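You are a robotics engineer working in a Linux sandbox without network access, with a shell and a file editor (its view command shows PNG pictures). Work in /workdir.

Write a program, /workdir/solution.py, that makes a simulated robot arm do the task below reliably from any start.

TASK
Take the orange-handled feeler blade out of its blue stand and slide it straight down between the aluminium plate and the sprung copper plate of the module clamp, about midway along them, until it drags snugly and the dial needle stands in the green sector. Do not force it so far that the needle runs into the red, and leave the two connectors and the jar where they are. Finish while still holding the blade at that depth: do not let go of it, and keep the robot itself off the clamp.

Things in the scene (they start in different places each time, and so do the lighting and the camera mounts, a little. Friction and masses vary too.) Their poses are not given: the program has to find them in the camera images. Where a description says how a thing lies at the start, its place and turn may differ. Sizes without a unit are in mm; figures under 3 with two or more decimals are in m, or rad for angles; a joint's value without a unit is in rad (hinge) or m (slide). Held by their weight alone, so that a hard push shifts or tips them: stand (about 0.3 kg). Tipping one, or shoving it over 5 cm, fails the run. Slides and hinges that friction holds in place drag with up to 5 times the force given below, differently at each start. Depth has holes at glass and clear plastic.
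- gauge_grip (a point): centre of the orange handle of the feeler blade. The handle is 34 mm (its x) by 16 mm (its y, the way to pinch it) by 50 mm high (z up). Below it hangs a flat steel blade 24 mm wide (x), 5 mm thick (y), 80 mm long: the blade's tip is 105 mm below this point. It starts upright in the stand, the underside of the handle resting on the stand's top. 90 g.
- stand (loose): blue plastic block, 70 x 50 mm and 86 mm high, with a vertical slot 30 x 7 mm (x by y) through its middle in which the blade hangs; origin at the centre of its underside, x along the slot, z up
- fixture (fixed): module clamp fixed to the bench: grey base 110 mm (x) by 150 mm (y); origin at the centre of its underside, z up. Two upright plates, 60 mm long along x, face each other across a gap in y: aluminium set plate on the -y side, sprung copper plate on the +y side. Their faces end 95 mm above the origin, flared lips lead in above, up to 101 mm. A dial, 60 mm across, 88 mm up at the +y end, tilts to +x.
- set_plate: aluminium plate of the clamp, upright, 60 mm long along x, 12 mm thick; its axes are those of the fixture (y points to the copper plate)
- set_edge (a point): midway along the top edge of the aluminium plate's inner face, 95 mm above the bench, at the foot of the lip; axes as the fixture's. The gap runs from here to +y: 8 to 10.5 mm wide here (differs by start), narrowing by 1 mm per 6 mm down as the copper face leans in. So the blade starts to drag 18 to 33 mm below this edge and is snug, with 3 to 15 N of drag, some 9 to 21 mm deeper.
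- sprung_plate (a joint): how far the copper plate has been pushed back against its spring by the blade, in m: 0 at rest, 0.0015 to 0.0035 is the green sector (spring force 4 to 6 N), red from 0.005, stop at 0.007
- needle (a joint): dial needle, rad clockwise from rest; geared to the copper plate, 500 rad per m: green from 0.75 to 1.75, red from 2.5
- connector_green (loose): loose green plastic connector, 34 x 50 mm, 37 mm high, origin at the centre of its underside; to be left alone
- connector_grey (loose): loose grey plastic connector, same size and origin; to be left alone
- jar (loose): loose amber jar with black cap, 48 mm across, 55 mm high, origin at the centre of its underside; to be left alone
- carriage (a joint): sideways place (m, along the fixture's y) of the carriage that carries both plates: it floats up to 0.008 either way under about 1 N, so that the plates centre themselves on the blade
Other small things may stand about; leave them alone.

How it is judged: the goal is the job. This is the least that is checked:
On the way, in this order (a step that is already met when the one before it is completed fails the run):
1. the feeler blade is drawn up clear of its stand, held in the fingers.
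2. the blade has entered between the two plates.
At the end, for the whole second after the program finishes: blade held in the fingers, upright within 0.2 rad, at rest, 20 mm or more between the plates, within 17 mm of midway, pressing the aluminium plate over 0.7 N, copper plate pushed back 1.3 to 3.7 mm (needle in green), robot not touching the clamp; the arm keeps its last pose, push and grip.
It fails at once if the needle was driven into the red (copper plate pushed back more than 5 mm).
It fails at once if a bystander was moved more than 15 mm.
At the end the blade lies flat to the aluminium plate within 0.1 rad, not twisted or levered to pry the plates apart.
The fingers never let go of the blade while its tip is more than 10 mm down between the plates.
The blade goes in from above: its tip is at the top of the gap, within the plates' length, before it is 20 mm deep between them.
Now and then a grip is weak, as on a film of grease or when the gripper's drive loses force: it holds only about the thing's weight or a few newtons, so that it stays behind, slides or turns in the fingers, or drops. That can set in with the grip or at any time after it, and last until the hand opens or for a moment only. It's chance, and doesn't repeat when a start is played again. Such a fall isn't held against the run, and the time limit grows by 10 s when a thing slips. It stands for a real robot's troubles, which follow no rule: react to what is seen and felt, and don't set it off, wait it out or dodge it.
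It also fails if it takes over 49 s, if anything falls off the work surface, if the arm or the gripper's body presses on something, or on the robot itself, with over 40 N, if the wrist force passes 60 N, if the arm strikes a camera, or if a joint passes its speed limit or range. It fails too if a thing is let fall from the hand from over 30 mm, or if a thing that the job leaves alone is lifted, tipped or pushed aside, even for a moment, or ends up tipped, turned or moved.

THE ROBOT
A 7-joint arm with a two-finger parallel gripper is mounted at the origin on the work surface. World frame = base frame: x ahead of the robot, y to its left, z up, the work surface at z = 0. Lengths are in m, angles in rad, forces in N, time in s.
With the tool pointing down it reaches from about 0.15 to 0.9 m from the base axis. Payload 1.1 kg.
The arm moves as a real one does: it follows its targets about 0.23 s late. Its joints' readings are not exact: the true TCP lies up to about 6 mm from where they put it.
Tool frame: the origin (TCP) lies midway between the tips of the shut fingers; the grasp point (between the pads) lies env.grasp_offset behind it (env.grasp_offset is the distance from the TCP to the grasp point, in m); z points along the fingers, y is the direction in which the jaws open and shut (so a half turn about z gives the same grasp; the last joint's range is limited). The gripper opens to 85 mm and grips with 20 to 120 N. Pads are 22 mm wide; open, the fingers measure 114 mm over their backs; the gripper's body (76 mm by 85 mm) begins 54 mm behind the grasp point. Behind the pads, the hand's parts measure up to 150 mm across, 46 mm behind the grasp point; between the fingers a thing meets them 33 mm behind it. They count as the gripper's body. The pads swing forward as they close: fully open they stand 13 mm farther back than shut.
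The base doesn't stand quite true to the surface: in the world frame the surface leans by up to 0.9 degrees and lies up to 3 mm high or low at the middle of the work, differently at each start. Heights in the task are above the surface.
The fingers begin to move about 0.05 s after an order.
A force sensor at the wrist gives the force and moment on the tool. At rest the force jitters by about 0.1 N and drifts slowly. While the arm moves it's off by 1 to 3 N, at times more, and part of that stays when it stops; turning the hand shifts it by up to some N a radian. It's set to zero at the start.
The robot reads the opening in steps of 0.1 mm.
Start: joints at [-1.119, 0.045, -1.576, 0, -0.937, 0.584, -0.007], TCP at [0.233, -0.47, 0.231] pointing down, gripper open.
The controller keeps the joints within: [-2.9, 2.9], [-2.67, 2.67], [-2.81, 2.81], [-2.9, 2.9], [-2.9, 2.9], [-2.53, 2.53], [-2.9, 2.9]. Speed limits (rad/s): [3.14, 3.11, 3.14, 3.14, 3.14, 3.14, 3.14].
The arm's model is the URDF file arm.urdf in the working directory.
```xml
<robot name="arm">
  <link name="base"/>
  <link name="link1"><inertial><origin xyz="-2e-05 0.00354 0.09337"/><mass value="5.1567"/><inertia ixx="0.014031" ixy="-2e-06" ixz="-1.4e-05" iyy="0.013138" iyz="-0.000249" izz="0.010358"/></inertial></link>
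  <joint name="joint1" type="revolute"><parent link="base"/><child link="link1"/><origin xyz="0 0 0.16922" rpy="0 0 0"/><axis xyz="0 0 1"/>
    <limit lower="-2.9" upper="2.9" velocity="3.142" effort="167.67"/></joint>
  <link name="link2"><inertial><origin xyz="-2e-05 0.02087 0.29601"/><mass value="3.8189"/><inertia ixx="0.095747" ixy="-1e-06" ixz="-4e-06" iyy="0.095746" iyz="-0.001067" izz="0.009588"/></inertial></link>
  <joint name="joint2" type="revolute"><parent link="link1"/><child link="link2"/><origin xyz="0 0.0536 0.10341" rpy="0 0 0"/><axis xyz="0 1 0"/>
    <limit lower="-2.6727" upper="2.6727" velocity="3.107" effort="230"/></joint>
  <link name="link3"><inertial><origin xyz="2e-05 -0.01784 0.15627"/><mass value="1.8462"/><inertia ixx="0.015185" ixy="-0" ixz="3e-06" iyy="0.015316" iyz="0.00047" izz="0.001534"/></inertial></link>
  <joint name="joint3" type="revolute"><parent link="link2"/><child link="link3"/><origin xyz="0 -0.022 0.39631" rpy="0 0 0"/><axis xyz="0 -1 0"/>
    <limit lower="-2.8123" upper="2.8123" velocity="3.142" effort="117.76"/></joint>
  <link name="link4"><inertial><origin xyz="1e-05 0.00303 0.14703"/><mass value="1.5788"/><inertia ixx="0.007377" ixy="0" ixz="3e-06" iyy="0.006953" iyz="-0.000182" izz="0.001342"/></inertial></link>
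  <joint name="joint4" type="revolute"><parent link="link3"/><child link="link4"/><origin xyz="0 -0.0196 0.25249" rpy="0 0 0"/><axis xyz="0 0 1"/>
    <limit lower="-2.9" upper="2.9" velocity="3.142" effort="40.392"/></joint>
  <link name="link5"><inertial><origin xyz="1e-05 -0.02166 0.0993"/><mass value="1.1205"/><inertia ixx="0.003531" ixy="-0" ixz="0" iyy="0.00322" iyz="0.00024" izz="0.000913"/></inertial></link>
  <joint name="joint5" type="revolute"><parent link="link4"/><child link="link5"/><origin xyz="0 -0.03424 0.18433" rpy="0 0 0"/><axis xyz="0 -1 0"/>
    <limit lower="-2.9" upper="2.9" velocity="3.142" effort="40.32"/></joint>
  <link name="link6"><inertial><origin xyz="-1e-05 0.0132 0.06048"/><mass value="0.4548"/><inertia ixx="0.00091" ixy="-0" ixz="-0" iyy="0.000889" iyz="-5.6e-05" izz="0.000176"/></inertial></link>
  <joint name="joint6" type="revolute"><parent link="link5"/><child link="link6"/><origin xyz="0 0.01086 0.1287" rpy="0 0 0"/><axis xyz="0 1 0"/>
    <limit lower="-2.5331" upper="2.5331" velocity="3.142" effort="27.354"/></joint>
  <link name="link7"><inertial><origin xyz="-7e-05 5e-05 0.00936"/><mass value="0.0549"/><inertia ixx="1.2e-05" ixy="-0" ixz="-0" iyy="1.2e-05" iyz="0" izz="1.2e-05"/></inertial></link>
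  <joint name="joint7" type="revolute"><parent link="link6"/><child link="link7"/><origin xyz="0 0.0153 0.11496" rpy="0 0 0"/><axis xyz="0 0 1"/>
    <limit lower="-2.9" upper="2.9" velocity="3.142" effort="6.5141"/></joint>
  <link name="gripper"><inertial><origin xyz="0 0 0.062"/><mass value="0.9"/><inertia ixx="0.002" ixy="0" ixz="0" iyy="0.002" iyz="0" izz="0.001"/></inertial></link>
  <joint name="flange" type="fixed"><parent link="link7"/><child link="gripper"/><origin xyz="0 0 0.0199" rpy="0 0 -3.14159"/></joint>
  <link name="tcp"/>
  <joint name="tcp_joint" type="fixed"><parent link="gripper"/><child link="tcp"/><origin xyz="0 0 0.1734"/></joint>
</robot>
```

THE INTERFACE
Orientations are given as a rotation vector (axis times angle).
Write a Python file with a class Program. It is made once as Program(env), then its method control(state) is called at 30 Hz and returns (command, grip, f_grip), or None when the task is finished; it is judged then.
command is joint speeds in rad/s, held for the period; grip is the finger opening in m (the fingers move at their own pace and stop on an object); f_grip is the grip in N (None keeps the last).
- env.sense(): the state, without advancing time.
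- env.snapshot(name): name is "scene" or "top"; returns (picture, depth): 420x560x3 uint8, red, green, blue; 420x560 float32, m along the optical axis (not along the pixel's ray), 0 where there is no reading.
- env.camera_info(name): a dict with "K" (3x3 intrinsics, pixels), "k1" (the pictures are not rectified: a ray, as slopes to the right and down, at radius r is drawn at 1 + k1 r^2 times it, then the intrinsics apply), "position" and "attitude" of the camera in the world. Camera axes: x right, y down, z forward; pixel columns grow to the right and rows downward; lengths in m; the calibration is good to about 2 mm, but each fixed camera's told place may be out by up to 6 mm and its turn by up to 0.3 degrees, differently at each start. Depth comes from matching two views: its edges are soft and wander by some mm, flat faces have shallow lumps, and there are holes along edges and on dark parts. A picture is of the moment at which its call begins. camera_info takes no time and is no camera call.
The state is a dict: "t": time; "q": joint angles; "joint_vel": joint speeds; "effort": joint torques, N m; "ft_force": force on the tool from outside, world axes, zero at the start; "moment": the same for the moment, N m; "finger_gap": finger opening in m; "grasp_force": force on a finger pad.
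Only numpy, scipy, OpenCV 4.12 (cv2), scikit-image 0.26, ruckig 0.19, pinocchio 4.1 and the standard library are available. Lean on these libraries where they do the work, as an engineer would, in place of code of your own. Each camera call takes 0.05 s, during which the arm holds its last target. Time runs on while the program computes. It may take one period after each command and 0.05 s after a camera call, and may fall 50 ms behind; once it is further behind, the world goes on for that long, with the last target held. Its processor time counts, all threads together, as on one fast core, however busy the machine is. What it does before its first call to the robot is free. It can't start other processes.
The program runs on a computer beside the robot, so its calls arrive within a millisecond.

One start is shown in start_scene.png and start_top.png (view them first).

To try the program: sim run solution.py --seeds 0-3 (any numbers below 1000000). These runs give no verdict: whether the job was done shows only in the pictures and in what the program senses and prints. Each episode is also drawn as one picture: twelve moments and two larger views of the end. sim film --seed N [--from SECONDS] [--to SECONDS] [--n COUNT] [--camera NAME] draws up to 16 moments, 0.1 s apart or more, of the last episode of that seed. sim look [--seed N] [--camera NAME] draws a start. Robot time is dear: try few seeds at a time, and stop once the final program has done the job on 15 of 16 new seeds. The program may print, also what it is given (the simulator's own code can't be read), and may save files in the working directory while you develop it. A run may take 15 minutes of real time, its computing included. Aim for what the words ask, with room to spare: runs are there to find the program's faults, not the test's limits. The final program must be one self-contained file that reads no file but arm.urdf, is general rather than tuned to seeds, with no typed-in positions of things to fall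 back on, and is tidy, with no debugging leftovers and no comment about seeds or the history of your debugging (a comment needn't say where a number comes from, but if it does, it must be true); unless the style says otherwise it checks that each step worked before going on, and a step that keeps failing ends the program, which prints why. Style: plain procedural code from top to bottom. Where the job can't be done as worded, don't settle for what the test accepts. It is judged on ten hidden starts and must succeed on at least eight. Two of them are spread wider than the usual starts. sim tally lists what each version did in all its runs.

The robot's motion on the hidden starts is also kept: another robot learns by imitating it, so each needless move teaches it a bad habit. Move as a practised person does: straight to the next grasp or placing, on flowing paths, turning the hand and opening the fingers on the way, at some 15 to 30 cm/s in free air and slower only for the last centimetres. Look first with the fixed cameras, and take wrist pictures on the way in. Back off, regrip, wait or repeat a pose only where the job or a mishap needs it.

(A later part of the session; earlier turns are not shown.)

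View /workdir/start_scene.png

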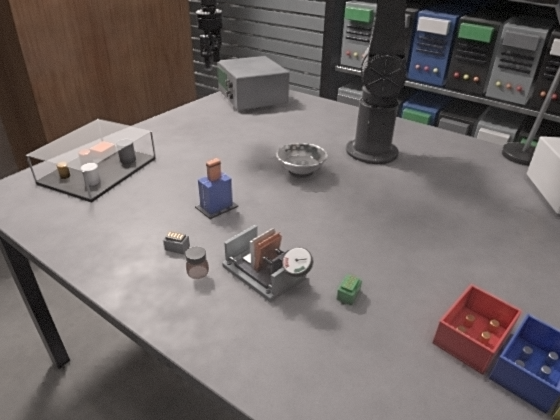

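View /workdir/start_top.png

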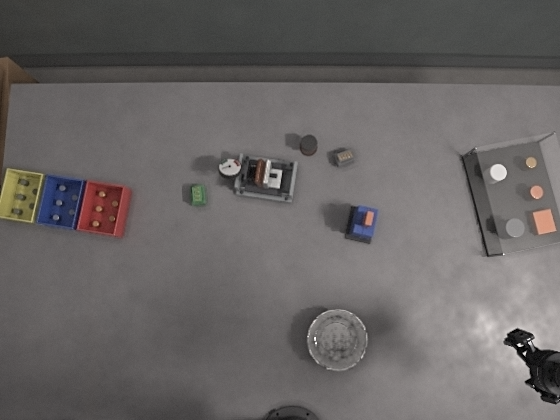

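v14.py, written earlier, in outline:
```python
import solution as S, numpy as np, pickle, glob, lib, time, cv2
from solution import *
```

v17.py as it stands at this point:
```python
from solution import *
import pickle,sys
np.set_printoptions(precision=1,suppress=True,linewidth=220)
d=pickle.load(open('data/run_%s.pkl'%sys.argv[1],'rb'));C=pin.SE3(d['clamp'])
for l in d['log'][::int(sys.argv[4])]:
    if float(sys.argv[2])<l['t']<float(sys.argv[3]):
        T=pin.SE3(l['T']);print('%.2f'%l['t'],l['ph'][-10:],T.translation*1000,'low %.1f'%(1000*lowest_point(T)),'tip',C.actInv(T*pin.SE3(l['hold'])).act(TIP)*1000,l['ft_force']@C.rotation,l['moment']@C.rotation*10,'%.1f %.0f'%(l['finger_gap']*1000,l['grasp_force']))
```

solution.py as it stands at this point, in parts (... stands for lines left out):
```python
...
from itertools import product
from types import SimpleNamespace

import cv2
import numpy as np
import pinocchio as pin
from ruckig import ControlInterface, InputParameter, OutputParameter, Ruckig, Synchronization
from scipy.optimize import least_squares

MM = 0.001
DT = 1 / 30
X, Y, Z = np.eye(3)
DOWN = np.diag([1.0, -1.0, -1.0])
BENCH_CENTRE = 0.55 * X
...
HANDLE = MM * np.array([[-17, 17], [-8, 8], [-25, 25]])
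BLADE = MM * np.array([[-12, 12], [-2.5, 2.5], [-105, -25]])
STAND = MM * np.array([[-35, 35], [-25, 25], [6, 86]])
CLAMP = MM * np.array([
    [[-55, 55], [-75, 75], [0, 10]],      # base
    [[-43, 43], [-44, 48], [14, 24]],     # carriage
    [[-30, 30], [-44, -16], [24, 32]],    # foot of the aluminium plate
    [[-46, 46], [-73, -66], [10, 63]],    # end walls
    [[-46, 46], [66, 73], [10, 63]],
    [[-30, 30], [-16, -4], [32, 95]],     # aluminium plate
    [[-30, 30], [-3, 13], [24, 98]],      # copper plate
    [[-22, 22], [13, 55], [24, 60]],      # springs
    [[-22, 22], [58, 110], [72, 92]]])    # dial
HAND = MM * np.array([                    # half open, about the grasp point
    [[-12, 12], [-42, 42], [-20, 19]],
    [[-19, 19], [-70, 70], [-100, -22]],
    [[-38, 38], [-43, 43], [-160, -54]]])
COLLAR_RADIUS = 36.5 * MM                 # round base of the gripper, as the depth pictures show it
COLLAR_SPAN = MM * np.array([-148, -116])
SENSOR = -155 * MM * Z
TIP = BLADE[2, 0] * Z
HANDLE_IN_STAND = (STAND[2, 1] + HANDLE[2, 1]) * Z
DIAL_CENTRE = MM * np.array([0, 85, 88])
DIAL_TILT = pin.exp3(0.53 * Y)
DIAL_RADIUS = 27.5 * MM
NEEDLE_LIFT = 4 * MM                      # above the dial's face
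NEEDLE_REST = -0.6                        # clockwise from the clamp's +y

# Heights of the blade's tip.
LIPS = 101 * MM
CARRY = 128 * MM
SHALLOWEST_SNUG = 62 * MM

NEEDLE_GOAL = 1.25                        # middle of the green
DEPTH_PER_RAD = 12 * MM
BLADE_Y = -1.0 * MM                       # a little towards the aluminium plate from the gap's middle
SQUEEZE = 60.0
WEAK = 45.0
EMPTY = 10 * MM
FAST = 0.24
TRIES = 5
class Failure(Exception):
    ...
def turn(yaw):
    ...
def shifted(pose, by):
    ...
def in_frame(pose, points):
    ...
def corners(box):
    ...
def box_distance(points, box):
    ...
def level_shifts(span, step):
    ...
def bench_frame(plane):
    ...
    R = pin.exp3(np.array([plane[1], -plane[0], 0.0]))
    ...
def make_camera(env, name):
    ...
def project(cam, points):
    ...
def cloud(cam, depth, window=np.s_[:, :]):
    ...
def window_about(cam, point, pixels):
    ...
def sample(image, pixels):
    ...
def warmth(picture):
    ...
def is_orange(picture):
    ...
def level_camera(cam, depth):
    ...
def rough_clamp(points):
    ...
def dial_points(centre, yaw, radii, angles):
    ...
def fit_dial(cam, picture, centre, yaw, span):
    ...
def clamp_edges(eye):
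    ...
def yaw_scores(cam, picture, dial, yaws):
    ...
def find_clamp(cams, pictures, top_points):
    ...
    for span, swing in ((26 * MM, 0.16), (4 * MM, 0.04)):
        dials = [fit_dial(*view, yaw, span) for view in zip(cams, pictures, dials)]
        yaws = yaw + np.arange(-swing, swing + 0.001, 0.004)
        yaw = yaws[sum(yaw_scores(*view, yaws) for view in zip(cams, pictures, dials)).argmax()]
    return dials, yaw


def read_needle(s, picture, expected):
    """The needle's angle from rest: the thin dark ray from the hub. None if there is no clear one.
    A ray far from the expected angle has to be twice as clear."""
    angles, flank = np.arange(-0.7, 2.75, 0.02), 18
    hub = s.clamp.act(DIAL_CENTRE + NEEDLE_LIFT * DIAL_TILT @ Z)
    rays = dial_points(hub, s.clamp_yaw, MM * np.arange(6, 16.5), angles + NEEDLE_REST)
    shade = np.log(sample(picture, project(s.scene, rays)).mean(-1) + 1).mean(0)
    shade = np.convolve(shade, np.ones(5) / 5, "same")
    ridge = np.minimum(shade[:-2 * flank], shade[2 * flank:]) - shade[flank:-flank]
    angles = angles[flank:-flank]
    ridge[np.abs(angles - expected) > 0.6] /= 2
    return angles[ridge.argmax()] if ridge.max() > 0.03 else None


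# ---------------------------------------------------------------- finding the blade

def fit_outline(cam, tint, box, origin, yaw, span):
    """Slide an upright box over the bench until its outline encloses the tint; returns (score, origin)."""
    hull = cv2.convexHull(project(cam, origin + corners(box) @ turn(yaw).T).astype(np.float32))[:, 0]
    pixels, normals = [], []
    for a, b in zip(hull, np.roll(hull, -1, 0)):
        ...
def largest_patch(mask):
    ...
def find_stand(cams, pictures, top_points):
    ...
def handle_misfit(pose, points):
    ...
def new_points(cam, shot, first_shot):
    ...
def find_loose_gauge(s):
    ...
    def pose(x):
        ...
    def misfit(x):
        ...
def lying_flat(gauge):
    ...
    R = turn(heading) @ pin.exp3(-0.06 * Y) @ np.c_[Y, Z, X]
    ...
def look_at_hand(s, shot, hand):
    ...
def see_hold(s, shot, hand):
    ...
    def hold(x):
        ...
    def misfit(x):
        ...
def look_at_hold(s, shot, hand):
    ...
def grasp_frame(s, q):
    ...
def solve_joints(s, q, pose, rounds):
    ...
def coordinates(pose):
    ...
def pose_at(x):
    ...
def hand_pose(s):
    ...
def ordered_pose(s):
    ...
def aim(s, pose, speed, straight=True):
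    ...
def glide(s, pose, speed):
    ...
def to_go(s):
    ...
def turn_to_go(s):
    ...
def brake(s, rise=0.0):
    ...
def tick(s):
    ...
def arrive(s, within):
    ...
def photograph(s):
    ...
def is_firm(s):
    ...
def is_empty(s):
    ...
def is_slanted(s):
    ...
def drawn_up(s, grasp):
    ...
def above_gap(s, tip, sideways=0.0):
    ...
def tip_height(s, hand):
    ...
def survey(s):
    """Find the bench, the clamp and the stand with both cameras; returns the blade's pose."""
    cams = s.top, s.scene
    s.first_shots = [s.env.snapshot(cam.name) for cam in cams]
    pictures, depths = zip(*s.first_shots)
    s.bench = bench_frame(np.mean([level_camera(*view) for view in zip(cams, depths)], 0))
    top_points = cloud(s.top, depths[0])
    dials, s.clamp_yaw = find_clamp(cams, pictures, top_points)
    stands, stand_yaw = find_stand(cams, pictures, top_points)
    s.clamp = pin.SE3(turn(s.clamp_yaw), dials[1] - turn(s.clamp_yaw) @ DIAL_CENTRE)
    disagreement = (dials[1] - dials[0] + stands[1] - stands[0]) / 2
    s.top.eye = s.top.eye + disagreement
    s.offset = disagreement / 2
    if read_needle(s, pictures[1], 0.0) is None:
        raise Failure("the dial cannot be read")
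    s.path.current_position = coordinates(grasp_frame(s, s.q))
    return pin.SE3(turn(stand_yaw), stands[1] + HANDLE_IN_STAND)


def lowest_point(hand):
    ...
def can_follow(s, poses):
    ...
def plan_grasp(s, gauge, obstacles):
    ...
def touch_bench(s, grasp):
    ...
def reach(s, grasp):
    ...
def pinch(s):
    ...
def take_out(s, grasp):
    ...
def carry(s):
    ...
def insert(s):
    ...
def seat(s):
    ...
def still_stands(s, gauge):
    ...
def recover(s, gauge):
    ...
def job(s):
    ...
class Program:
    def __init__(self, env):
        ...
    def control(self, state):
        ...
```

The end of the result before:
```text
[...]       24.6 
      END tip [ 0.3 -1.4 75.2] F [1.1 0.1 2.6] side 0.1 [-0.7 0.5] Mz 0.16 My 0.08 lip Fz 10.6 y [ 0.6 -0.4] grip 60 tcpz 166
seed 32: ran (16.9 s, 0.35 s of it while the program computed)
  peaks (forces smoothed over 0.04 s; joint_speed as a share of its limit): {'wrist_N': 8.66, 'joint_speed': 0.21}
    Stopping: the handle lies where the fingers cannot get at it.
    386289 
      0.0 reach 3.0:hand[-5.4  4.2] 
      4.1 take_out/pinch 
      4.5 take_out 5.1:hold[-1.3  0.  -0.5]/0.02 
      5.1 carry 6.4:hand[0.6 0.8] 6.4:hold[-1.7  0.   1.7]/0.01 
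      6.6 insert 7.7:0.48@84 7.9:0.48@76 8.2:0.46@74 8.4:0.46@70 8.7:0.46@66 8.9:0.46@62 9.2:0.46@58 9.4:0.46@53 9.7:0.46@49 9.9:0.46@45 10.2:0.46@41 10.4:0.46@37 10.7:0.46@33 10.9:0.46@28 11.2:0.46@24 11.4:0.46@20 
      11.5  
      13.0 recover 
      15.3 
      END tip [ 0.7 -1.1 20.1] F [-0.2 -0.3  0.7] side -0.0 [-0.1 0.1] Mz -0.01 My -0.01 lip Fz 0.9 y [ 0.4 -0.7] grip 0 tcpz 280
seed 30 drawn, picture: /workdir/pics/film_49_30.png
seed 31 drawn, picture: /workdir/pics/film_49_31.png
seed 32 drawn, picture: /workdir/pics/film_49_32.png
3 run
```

```bash
cd /workdir; cat > v20.py <<'E'
from v14 import *
import sys
rows=[]
for a in sys.argv[1:]:
    k,*ts=a.split(',');d=pickle.load(open('data/run_%s.pkl'%k,'rb'));sh=[x for x in d['shots'] if x[0]=='scene'];info=d['info']['scene'];row=[]
    for t in ts:
        n,tt,r=min(sh,key=lambda x:abs(x[1]-float(t)));u,v=lib.proj(d['clamp'][:3,3]+[0,0,.12],info).astype(int)-[45,55]
        z=cv2.resize(((r[0][v:v+110,u:u+90,::-1]/255)**.7*255).astype(np.uint8),None,fx=3.5,fy=3.5,interpolation=cv2.INTER_CUBIC);cv2.putText(z,'%.1f'%tt,(5,20),0,.7,(0,255,255),2);row.append(z)
    rows.append(np.hstack(row))
cv2.imwrite('t.png',np.vstack(rows))
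E
python3 v20.py 369467,5.8,7,8,9,10.3,13.4 362238,9.4,10.4,12.7,16.1,21.6,24.6 386289,7.7,8.4,9.4,10.4,11.4,15.3; python3 v17.py 369467 5.9 12 5;python3 v17.py 386289 7.5 12 6
```

View /workdir/t.png

```text
6.07 insert [465.4 226.7 237.9] low 218.9 tip [  1.5 -19.6 129.9] [-0.9 -0.2  1.4] [ 0.7 -0.   0.3] 16.8 0
6.23 insert [463.4 240.1 235.7] low 216.7 tip [  0.5  -6.2 127.7] [ 0.1 -0.6 -1.1] [ 0.1  0.2 -0.1] 16.8 0
6.40 insert [464.9 244.8 227.6] low 208.5 tip [  2.8  -1.4 119.6] [ 0.4  0.7 -0.8] [ 0.1 -0.2  0.1] 16.8 0
6.57 insert [463.2 244.8 213.9] low 194.9 tip [  0.7  -1.4 105.9] [-0.   0.2 -0.5] [0.  0.1 0.1] 16.8 0
6.73 insert [463.1 245.1 205.4] low 186.4 tip [ 0.7 -1.2 97.4] [-0.1 -0.8 -0.5] [ 0.  -0.1  0. ] 16.8 0
6.90 insert [463.1 245.3 198.4] low 179.4 tip [ 0.7 -1.  90.4] [-0.7 -0.3 -0.7] [ 0.1 -0.1  0.1] 16.8 0
7.12 insert [463.  245.4 189.8] low 170.8 tip [ 0.6 -0.9 81.8] [-0.4  0.6  0.3] [ 0.  -0.   0.1] 16.8 0
7.28 insert [463.  245.4 185. ] low 166.0 tip [ 0.6 -0.8 77. ] [-0.2 -0.5  0. ] [-0.  -0.1  0.2] 16.8 0
7.50 insert [462.9 245.5 179.5] low 160.5 tip [ 0.6 -0.8 71.5] [ 0.1 -0.3 -0.4] [-0.   0.   0.1] 16.8 0
7.72 insert [462.9 245.5 174.7] low 155.7 tip [ 0.5 -0.7 66.7] [-0.4 -0.2 -0.7] [ 0.1 -0.1  0.1] 16.8 0
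7.93 insert [462.9 245.6 170.5] low 151.5 tip [ 0.5 -0.6 62.5] [-0.5  0.5  0.3] [0.2 0.1 0.1] 16.8 0
8.15 insert [462.9 245.7 166.6] low 147.5 tip [ 0.5 -0.6 58.6] [-0.4 -0.3  0.8] [ 0.4 -0.   0.1] 16.8 0
8.37 insert [462.9 245.7 162.8] low 143.7 tip [ 0.5 -0.5 54.8] [-0.6  0.   0. ] [0.1 0.1 0.1] 16.8 0
8.53 insert [462.8 245.8 159.9] low 140.9 tip [ 0.5 -0.5 51.9] [-0.2 -0.1 -0.1] [ 0.2 -0.   0.1] 16.8 0
8.75 insert [462.8 245.8 156.1] low 137.1 tip [ 0.5 -0.4 48.1] [-0.5 -0.1 -0. ] [0.2 0.  0.4] 16.8 0
8.97 insert [462.8 245.8 152.2] low 133.2 tip [ 0.4 -0.4 44.2] [-0.1 -0.5 -0.3] [0.  0.2 0.1] 16.8 0
9.18 insert [462.9 245.6 148.4] low 129.3 tip [ 0.5 -0.6 40.4] [-0.6 -0.5 -0.1] [ 0.3 -0.   0.1] 16.8 0
9.40 insert [463.  245.5 144.5] low 125.5 tip [ 0.6 -0.7 36.5] [-0.3 -0.  -0.3] [-0.1  0.2  0.1] 16.8 0
9.62 insert [463.  245.5 140.7] low 121.7 tip [ 0.7 -0.7 32.7] [-0.4 -0.5  0.2] [0.2 0.1 0.1] 16.8 0
9.78 insert [463.  245.5 137.9] low 118.9 tip [ 0.6 -0.7 29.9] [-0.3 -0.4  0.7] [ 0.1 -0.   0.1] 16.8 0
10.00 insert [463.  245.5 134.1] low 115.0 tip [ 0.6 -0.7 26.1] [-1.1  0.1  0.2] [0.3 0.1 0.2] 16.8 0
10.22 insert [463.  245.5 130.2] low 111.2 tip [ 0.6 -0.7 22.2] [-0.4  0.1  0.5] [0.  0.  0.3] 16.8 0
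10.43  [463.  245.5 126.4] low 107.3 tip [ 0.6 -0.7 18.4] [-0.6 -0.7  0. ] [-0.   0.   0.2] 15.3 0
10.60  [462.8 245.5 124.3] low 105.3 tip [ 0.4 -0.7 16.3] [-0.7 -0.4 -0.5] [0.  0.1 0.3] 0.0 0
10.77  [462.  245.  125.5] low 106.5 tip [-0.7 -1.2 17.5] [-0.5 -1.1 -2.5] [-0.  -0.   0.2] 0.0 0
10.93  [462.4 245.  140.9] low 121.8 tip [-0.3 -1.3 32.9] [-0.2 -0.5 -0.6] [ 0.2 -0.1  0.3] 0.0 0
11.10  [463.7 245.3 159.4] low 140.3 tip [ 1.4 -0.9 51.4] [-0.8 -0.7 -0.3] [-0.  -0.1  0.3] 0.0 0
11.27  [463.8 245.1 176.4] low 157.3 tip [ 1.5 -1.2 68.4] [-0.6 -0.4  0.2] [0.  0.  0.1] 0.0 0
11.43  [463.9 244.9 193.1] low 174.0 tip [ 1.6 -1.4 85.1] [-0.3 -0.6  0.9] [ 0.1 -0.2  0.2] 0.0 0
11.60  [463.8 245.  209.8] low 190.7 tip [  1.6  -1.2 101.8] [-0.2 -0.2 -0.3] [-0.   0.1  0.1] 0.0 0
11.77  [463.9 245.5 225.6] low 206.5 tip [  1.7  -0.8 117.6] [0.  0.8 0.7] [-0.2  0.1  0. ] 0.0 0
11.93 recover [463.8 245.7 233.9] low 214.8 tip [  1.7  -0.6 125.9] [-1.   0.1 -0.9] [-0.2  0.1  0. ] 1.5 0
7.65 insert [660.7 -98.1 193.2] low 174.1 tip [ 0.6 -1.  85.2] [ 0.2 -0.2 -1.2] [-0.1  0.1  0.1] 16.8 0
7.90 insert [660.6 -98.1 185. ] low 166.0 tip [ 0.5 -1.  77. ] [ 0.3  0.1 -0. ] [ 0.2  0.1 -0.1] 16.8 0
8.15 insert [660.7 -98.1 182.4] low 163.4 tip [ 0.7 -1.  74.4] [-0.1 -0.2  0.2] [0.2 0.  0. ] 16.8 0
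8.40 insert [660.8 -98.1 178.8] low 159.8 tip [ 0.7 -1.  70.8] [0.3 0.  0.2] [-0.  -0.  -0.1] 16.8 0
8.65 insert [660.6 -98.1 174. ] low 155.0 tip [ 0.5 -1.  66. ] [ 0.5 -0.2 -0.1] [0.1 0.1 0. ] 16.8 0
8.90 insert [660.7 -98.1 170.1] low 151.1 tip [ 0.6 -1.  62.1] [ 0.3 -0.3  0.4] [ 0.  -0.  -0.1] 16.8 0
9.15 insert [660.7 -98.1 166.1] low 147.0 tip [ 0.6 -1.  58.1] [ 0.5  0.  -0.1] [ 0.  -0.1  0. ] 16.8 0
9.40 insert [660.7 -98.1 161.8] low 142.8 tip [ 0.6 -1.1 53.8] [ 0.3 -0.4  0.1] [-0.   0.  -0.1] 16.8 0
9.65 insert [660.7 -98.1 157.7] low 138.7 tip [ 0.6 -1.  49.7] [-0.3 -0.3 -0.1] [-0.   0.1  0. ] 16.8 0
9.90 insert [660.7 -98.1 153.6] low 134.5 tip [ 0.6 -1.1 45.6] [-0.2  0.6  0.5] [-0.1 -0.2  0.2] 16.8 0
10.15 insert [660.7 -98.1 149.4] low 130.4 tip [ 0.6 -1.1 41.4] [ 0.1  0.5 -0. ] [-0.2  0.   0.1] 16.8 0
10.40 insert [660.7 -98.1 145.2] low 126.2 tip [ 0.6 -1.1 37.2] [ 0.3  0.5 -0.3] [-0.1  0.1  0.1] 16.8 0
10.65 insert [660.7 -98.1 141.1] low 122.1 tip [ 0.6 -1.1 33.1] [ 0.8 -0.5 -0.5] [-0.   0.2  0. ] 16.8 0
10.90 insert [660.7 -98.1 136.9] low 117.9 tip [ 0.6 -1.1 28.9] [ 0.6 -0.5  0.2] [ 0.   0.1 -0.1] 16.8 0
11.15 insert [660.7 -98.1 132.8] low 113.7 tip [ 0.6 -1.1 24.8] [ 0.5 -0.3  0.3] [-0.  -0.1 -0. ] 16.8 0
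11.40 insert [660.7 -98.1 128.6] low 109.6 tip [ 0.6 -1.1 20.6] [-0.4 -0.  -0.2] [ 0.  -0.1  0. ] 16.8 0
11.65  [660.7 -98.1 124.5] low 105.4 tip [ 0.6 -1.1 16.5] [ 0.3  0.1 -0. ] [-0.   0.1 -0. ] 6.0 0
11.85  [660.7 -98.1 123.5] low 104.4 tip [ 0.5 -1.1 15.5] [ 0.3 -0.3  0. ] [-0.  -0.1  0.1] 0.0 0
```

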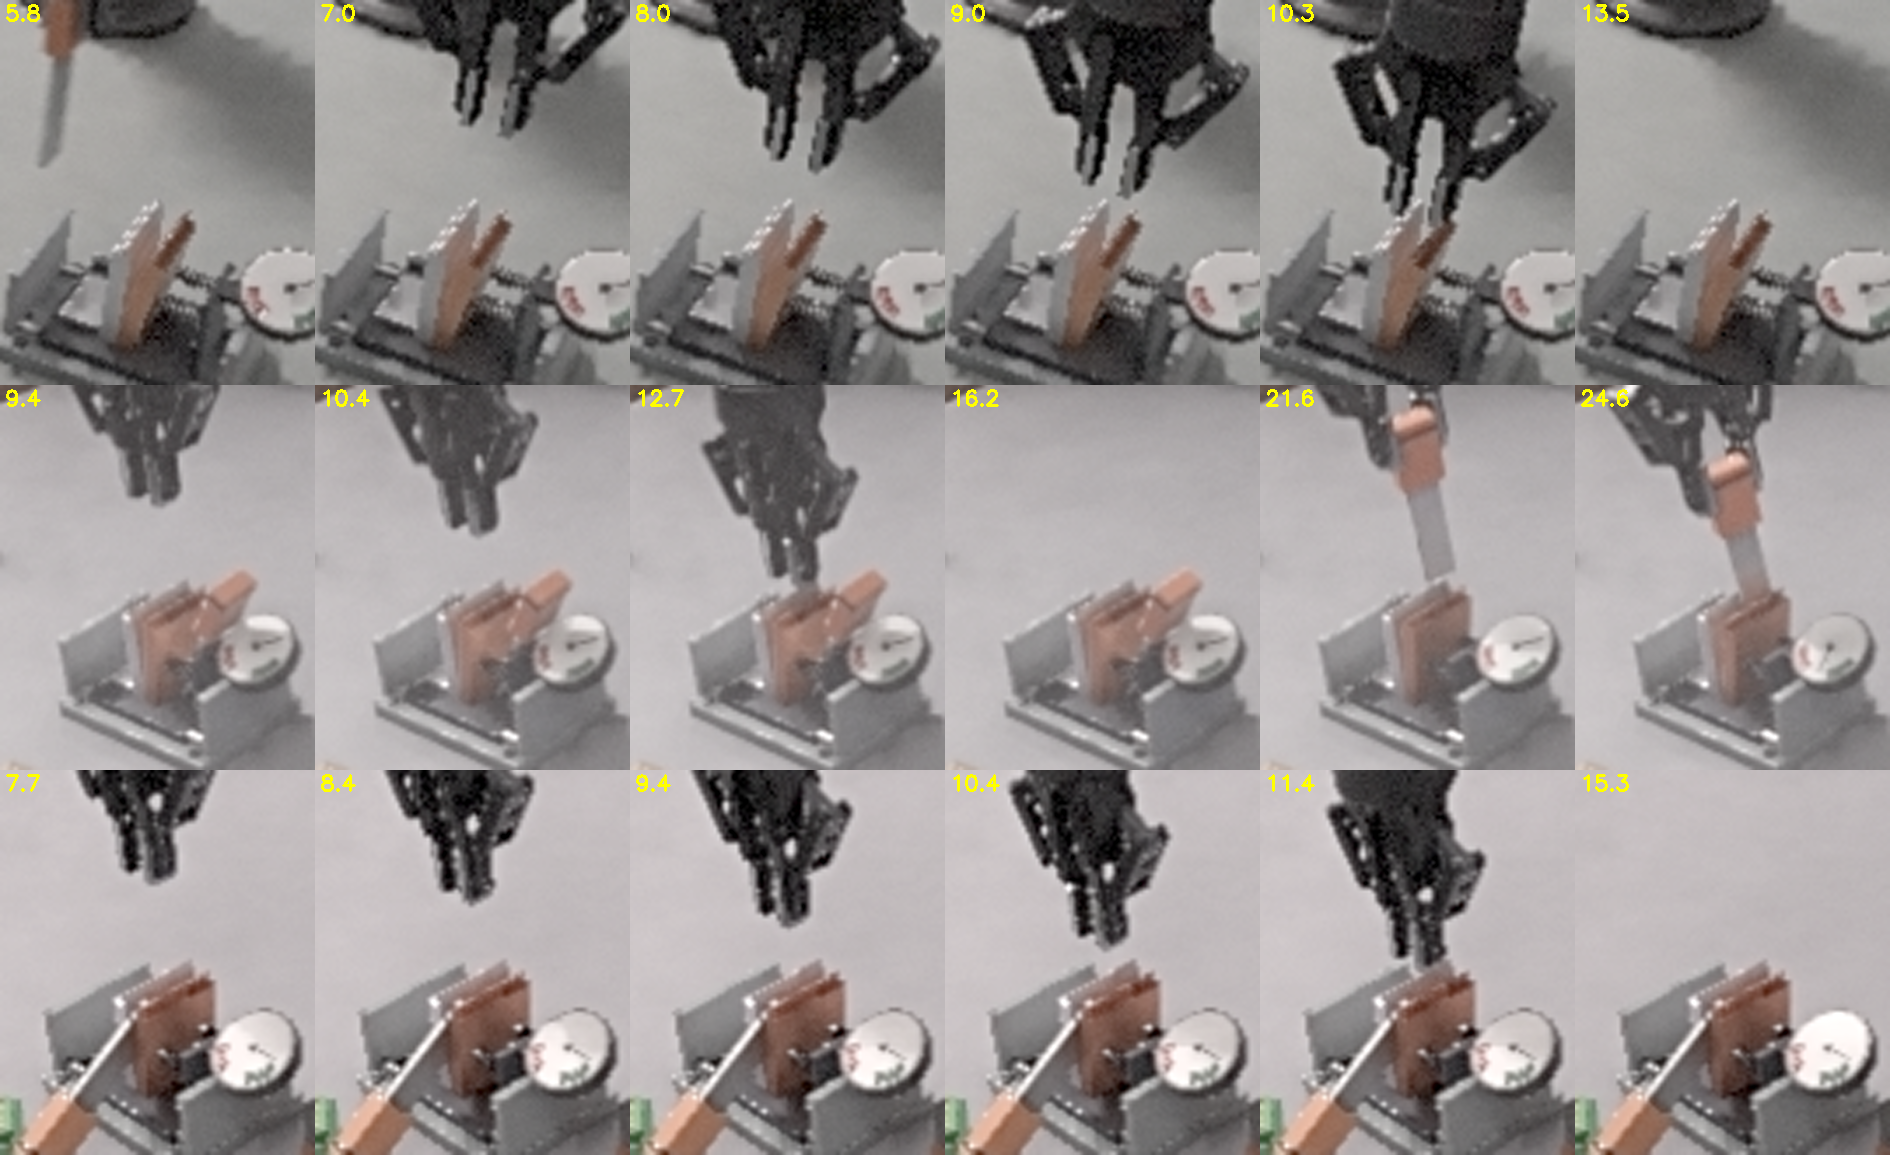

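```bash
cd /workdir; python3 - <<'E'
exec(open('ed.py').read())
between('def read_needle','# ---------------------------------------------------------------- finding the blade','''def dark_rays(s, picture):
    """For each of NEEDLE_ANGLES, how much darker the ray from the hub is than those beside it."""
    flank = 18
    angles = NEEDLE_REST + NEEDLE_ANGLES[0] + 0.02 * np.arange(-flank, len(NEEDLE_ANGLES) + flank)
    hub = s.clamp.act(DIAL_CENTRE + NEEDLE_LIFT * DIAL_TILT @ Z)
    rays = dial_points(hub, s.clamp_yaw, MM * np.arange(6, 16.5), angles)
    shade = np.log(sample(picture, project(s.scene, rays)).mean(-1) + 1).mean(0)
    shade = uniform_filter1d(shade, 5)
    return np.minimum(shade[:-2 * flank], shade[2 * flank:]) - shade[flank:-flank]


def read_needle(s, picture, expected):
    """The needle's angle from rest, or None. A ray far from the expected angle has to be twice as clear."""
    darkness = dark_rays(s, picture) - s.dial_marks
    darkness[np.abs(NEEDLE_ANGLES - expected) > 0.6] /= 2
    return NEEDLE_ANGLES[darkness.argmax()] if darkness.max() > 0.03 else None


''')
rep("from scipy.optimize","from scipy.ndimage import uniform_filter1d\nfrom scipy.optimize")
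rep("\n# Heights of the blade","NEEDLE_ANGLES = np.arange(-0.3, 3.2, 0.02)\n\n# Heights of the blade")
rep("    if read_needle(s, pictures[1], 0.0) is None:","    s.dial_marks = np.maximum(dark_rays(s, pictures[1]), 0) * (NEEDLE_ANGLES > 0.6)\n    if read_needle(s, pictures[1], 0.0) is None:")
save()
E
python3 v17.py 369467 17.2 19.2 3; sed -i 's/)<80)/)<.080)/' inj_loose.py; cat solution.py wrap.py inj_loose.py > dev.py; sim run dev.py --seeds 30-32 | grep -v -e printed
```

```text
17.22 ouch_bench [449.7  64.3  21. ] low -1.4 tip [ 40.6 -98.2  -0.1] [-0.6 -0.7 -0.3] [-2.2  1.8  0.3] 55.0 0
17.32 ouch_bench [449.7  64.3  19.8] low -2.6 tip [ 40.6 -98.2  -1.3] [-0.3 -0.6 -0.1] [-2.2  2.   0.2] 55.0 0
17.42 ouch_bench [449.7  64.3  18.6] low -3.8 tip [ 40.6 -98.2  -2.5] [-0.1 -0.1 -0.1] [-2.2  1.8  0.1] 55.0 0
17.52 ouch_bench [449.7  64.3  17.4] low -5.0 tip [ 40.6 -98.2  -3.7] [ 0.  -0.2 -0.5] [-2.2  1.8  0.2] 55.0 0
17.62 reach [449.8  64.5  18.2] low -4.2 tip [ 40.7 -98.1  -2.8] [-7.1 -5.8 18.3] [1.1 6.2 2.1] 55.0 9
17.72 reach [449.9  64.5  18. ] low -4.4 tip [ 40.8 -98.   -3. ] [-13.9  -9.4  33.5] [ 3.6 10.6  4. ] 55.0 17
17.82 reach [449.9  64.5  18. ] low -4.4 tip [ 40.8 -98.   -2.9] [-15.6  -8.1  35.7] [ 6.3 11.8  5.5] 55.0 18
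17.92 reach [449.9  64.4  18.2] low -4.2 tip [ 41.  -98.2  -2.7] [-12.9  -6.8  22.9] [ 1.1 13.5  6. ] 55.0 11
18.02 reach [450.1  63.8  19.2] low -3.2 tip [ 41.5 -99.1  -1.8] [-0.2 -0.6  0.2] [-1.9  2.1  0.2] 55.0 0
18.12 reach [449.7  63.4  20.5] low -1.8 tip [ 41.1 -99.6  -0.6] [-0.1 -0.3 -0.6] [-2.3  1.8  0.2] 55.0 0
18.22 reach [448.9  63.6  21.8] low -0.6 tip [ 40.1 -99.2   0.6] [-0.4 -0.8 -0.7] [-2.1  1.8  0.1] 55.0 0
18.32 _out/pinch [448.5  63.7  22.7] low 0.3 tip [ 39.7 -99.    1.5] [-0.2 -0.9 -0.9] [-2.2  1.7  0.2] 55.0 0
18.42 _out/pinch [448.3  64.   23.2] low 0.8 tip [ 39.4 -98.6   2. ] [-0.5 -0.4 -0.8] [-2.3  1.6  0.2] 49.1 0
18.52 _out/pinch [448.7  64.2  23.8] low 1.4 tip [ 39.7 -98.4   2.6] [-0.6 -0.8 -0.4] [-2.4  1.8  0.2] 34.3 0
18.62 take_out [449.1  64.3  24.3] low 1.9 tip [ 40.1 -98.3   3.2] [-0.1 -1.  -1. ] [-2.8  2.5  0.2] 32.4 62
18.72 take_out [449.3  64.2  24.5] low 2.1 tip [ 40.3 -98.3   3.3] [-0.1 -0.2 -1.1] [-2.8  2.3  0.1] 32.4 62
18.82 take_out [449.1  64.4  25.5] low 3.1 tip [ 40.1 -98.1   4.3] [-0.6 -0.9 -1.9] [-3.   2.4  0.1] 32.4 62
18.92 take_out [448.7  64.7  30. ] low 7.6 tip [ 39.7 -97.8   8.8] [ 0.  -1.3 -2.2] [-3.1  2.5  0.3] 32.4 62
19.02 take_out [448.9  64.8  40.7] low 18.3 tip [ 39.8 -97.7  19.6] [ 0.1 -0.7 -2.2] [-3.   2.6  0.4] 32.4 62
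19.12 take_out [449.7  64.7  56.8] low 34.4 tip [ 40.7 -97.8  35.7] [-0.2  0.2 -3.5] [-3.   2.5 -0. ] 32.4 62
seed 30: ran (21.83 s, 0.23 s of it while the program computed)
  peaks (forces smoothed over 0.04 s; joint_speed as a share of its limit): {'wrist_N': 43.21, 'joint_speed': 0.23}
    Stopping: the fingers get no firm grip on the handle.
    369467 
      0.0 reach 1.5:hand[-4.  -0.7] 
      2.6 take_out/pinch 
      3.0 take_out 3.6:hold[-4.5  0.  -1.6]/0.03 
      3.6 carry 5.8:hand[ 0.9 -0.9] 5.8:hold[-2.6  0.   0.3]/0.01 
      6.0 insert 7.0:0.08@85 7.3:0.08@77 7.5:0.34@71 7.8:0.34@65 8.0:0.34@61 8.3:0.34@57 8.5:0.34@52 8.8:0.34@48 9.0:0.34@43 9.3:0.34@39 9.5:0.34@35 9.8:0.34@30 10.0:0.40@26 10.3:0.76@22 
      10.4  10.4:WEAK24 10.5:end62 11.7:WEAK31 11.8:end69 
      11.8 carry 12.4:hold[-12.1   0.   28.3]/0.11 12.8:hand[0.4 0.9] 12.8:hold[-13.7   0.    0.6]/0.12 
      13.0 insert 13.4:WEAK2 
      14.0  14.1:end47 14.4:WEAK39 14.5:end0 
      14.9 recover 
      16.7 reach 17.8:hand[-0.5  1.6] 
      18.9 take_out/pinch 19.1:WEAK6 19.2:end52 
      19.2 take_out 
      19.5 take_out/pinch 19.6:WEAK31 19.6:end50 
      19.7 take_out 
      19.8 take_out/pinch 19.9:WEAK32 19.9:end50 
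      19.9 take_out 
      20.0 take_out/pinch 20.0:WEAK27 20.1:end0 20.1:WEAK32 20.1:end50 
      20.2 take_out 
      20.2 take_out/pinch 20.2:WEAK28 20.3:end0 20.4:WEAK33 20.4:end50 
      20.4 take_out 
      20.5 
      END tip [ 1.  -0.2 93.3] F [-0.1  0.2  6.3] side 0.5 [-0.2 0.7] Mz -0.00 My 0.01 lip Fz 7.2 y [ 0.7 -1.6] grip 28 tcpz 115
seed 31: ran (23.02 s, 0.22 s of it while the program computed)
  peaks (forces smoothed over 0.04 s; joint_speed as a share of its limit): {'wrist_N': 6.37, 'joint_speed': 0.2}
    Stopping: the blade does not go into the gap.
    362238 
      0.0 reach 2.8:hand[ 2.4 -2.6] 
      3.8 take_out/pinch 
      4.1 take_out 4.8:hold[-1.5  0.   0. ]/0.01 
      4.8 carry 6.3:hand[0.2 1.4] 6.3:hold[-2.6  0.  -0.1]/0.00 
      6.5 insert 7.6:0.02@84 7.8:WEAK1 7.8:end0 7.8:0.24@76 8.1:0.24@70 8.3:0.24@65 8.6:0.24@61 8.8:0.24@56 9.1:0.24@52 9.3:0.24@47 9.6:0.24@43 9.8:0.24@39 10.1:0.24@34 10.3:0.24@30 10.6:0.24@26 10.8:0.42@21 
      10.9  11.0:WEAK23 11.0:end61 11.3:WEAK24 11.4:end67 
      12.4 carry 13.0:hold[-0.5  0.  38. ]/0.01 13.4:hand[ 1.7 -0.6] 13.4:hold[-1.1  0.  -0.7]/0.00 
      13.6 insert 13.8:WEAK3 13.8:end0 14.0:WEAK1 14.1:end1 14.8:0.58@84 15.0:0.64@77 15.3:0.64@75 15.5:0.64@71 15.8:0.64@68 16.0:0.64@65 16.3:0.64@61 16.5:0.66@58 
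      16.6  16.7:WEAK28 16.7:end62 17.7:hand[-0.7 -1.3] 17.7:hold[ 2.4  0.  -1.5]/0.03 
      17.7 insert 18.9:0.54@84 19.1:0.54@76 19.4:0.54@75 19.6:0.54@71 19.9:0.54@66 20.1:0.54@63 20.4:0.54@59 
      20.5  20.5:WEAK26 20.6:end62
      END tip [ 0.5 -1.4 58.9] F [ 0.  -0.1  2. ] side 0.0 [-0.3 2.4] Mz 0.01 My 0.02 lip Fz 2.4 y [ 0.5 -0.4] grip 61 tcpz 176
seed 32: ran (10.57 s, 0.19 s of it while the program computed)
  peaks (forces smoothed over 0.04 s; joint_speed as a share of its limit): {'wrist_N': 6.59, 'joint_speed': 0.21}
    The blade is snug and the needle is in the green.
    386289 
      0.0 reach 3.0:hand[-4.5  5.1] 
      4.1 take_out/pinch 
      4.4 take_out 5.1:hold[-1.2  0.  -1.4]/0.01 
      5.1 carry 6.4:hand[-0.4  0.4] 6.4:hold[-2.4  0.   0.8]/0.01 
      6.6 insert 7.7:0.00@84 7.9:WEAK2 7.9:end0 7.9:0.00@76 8.2:0.48@70 8.2:WEAK1 8.4:0.84@65 8.7:1.18@62 8.9:1.18@60 9.2:1.20@60 
      9.2 
      END tip [ 0.6 -0.7 59.9] F [0.  3.6 3.9] side 2.7 [-0.0 2.8] Mz 0.03 My -0.00 lip Fz 1.8 y [ 0.4 -0.8] grip 2 tcpz 149
seed 30 drawn, picture: /workdir/pics/film_52_30.png
seed 31 drawn, picture: /workdir/pics/film_52_31.png
seed 32 drawn, picture: /workdir/pics/film_52_32.png
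3 run
```

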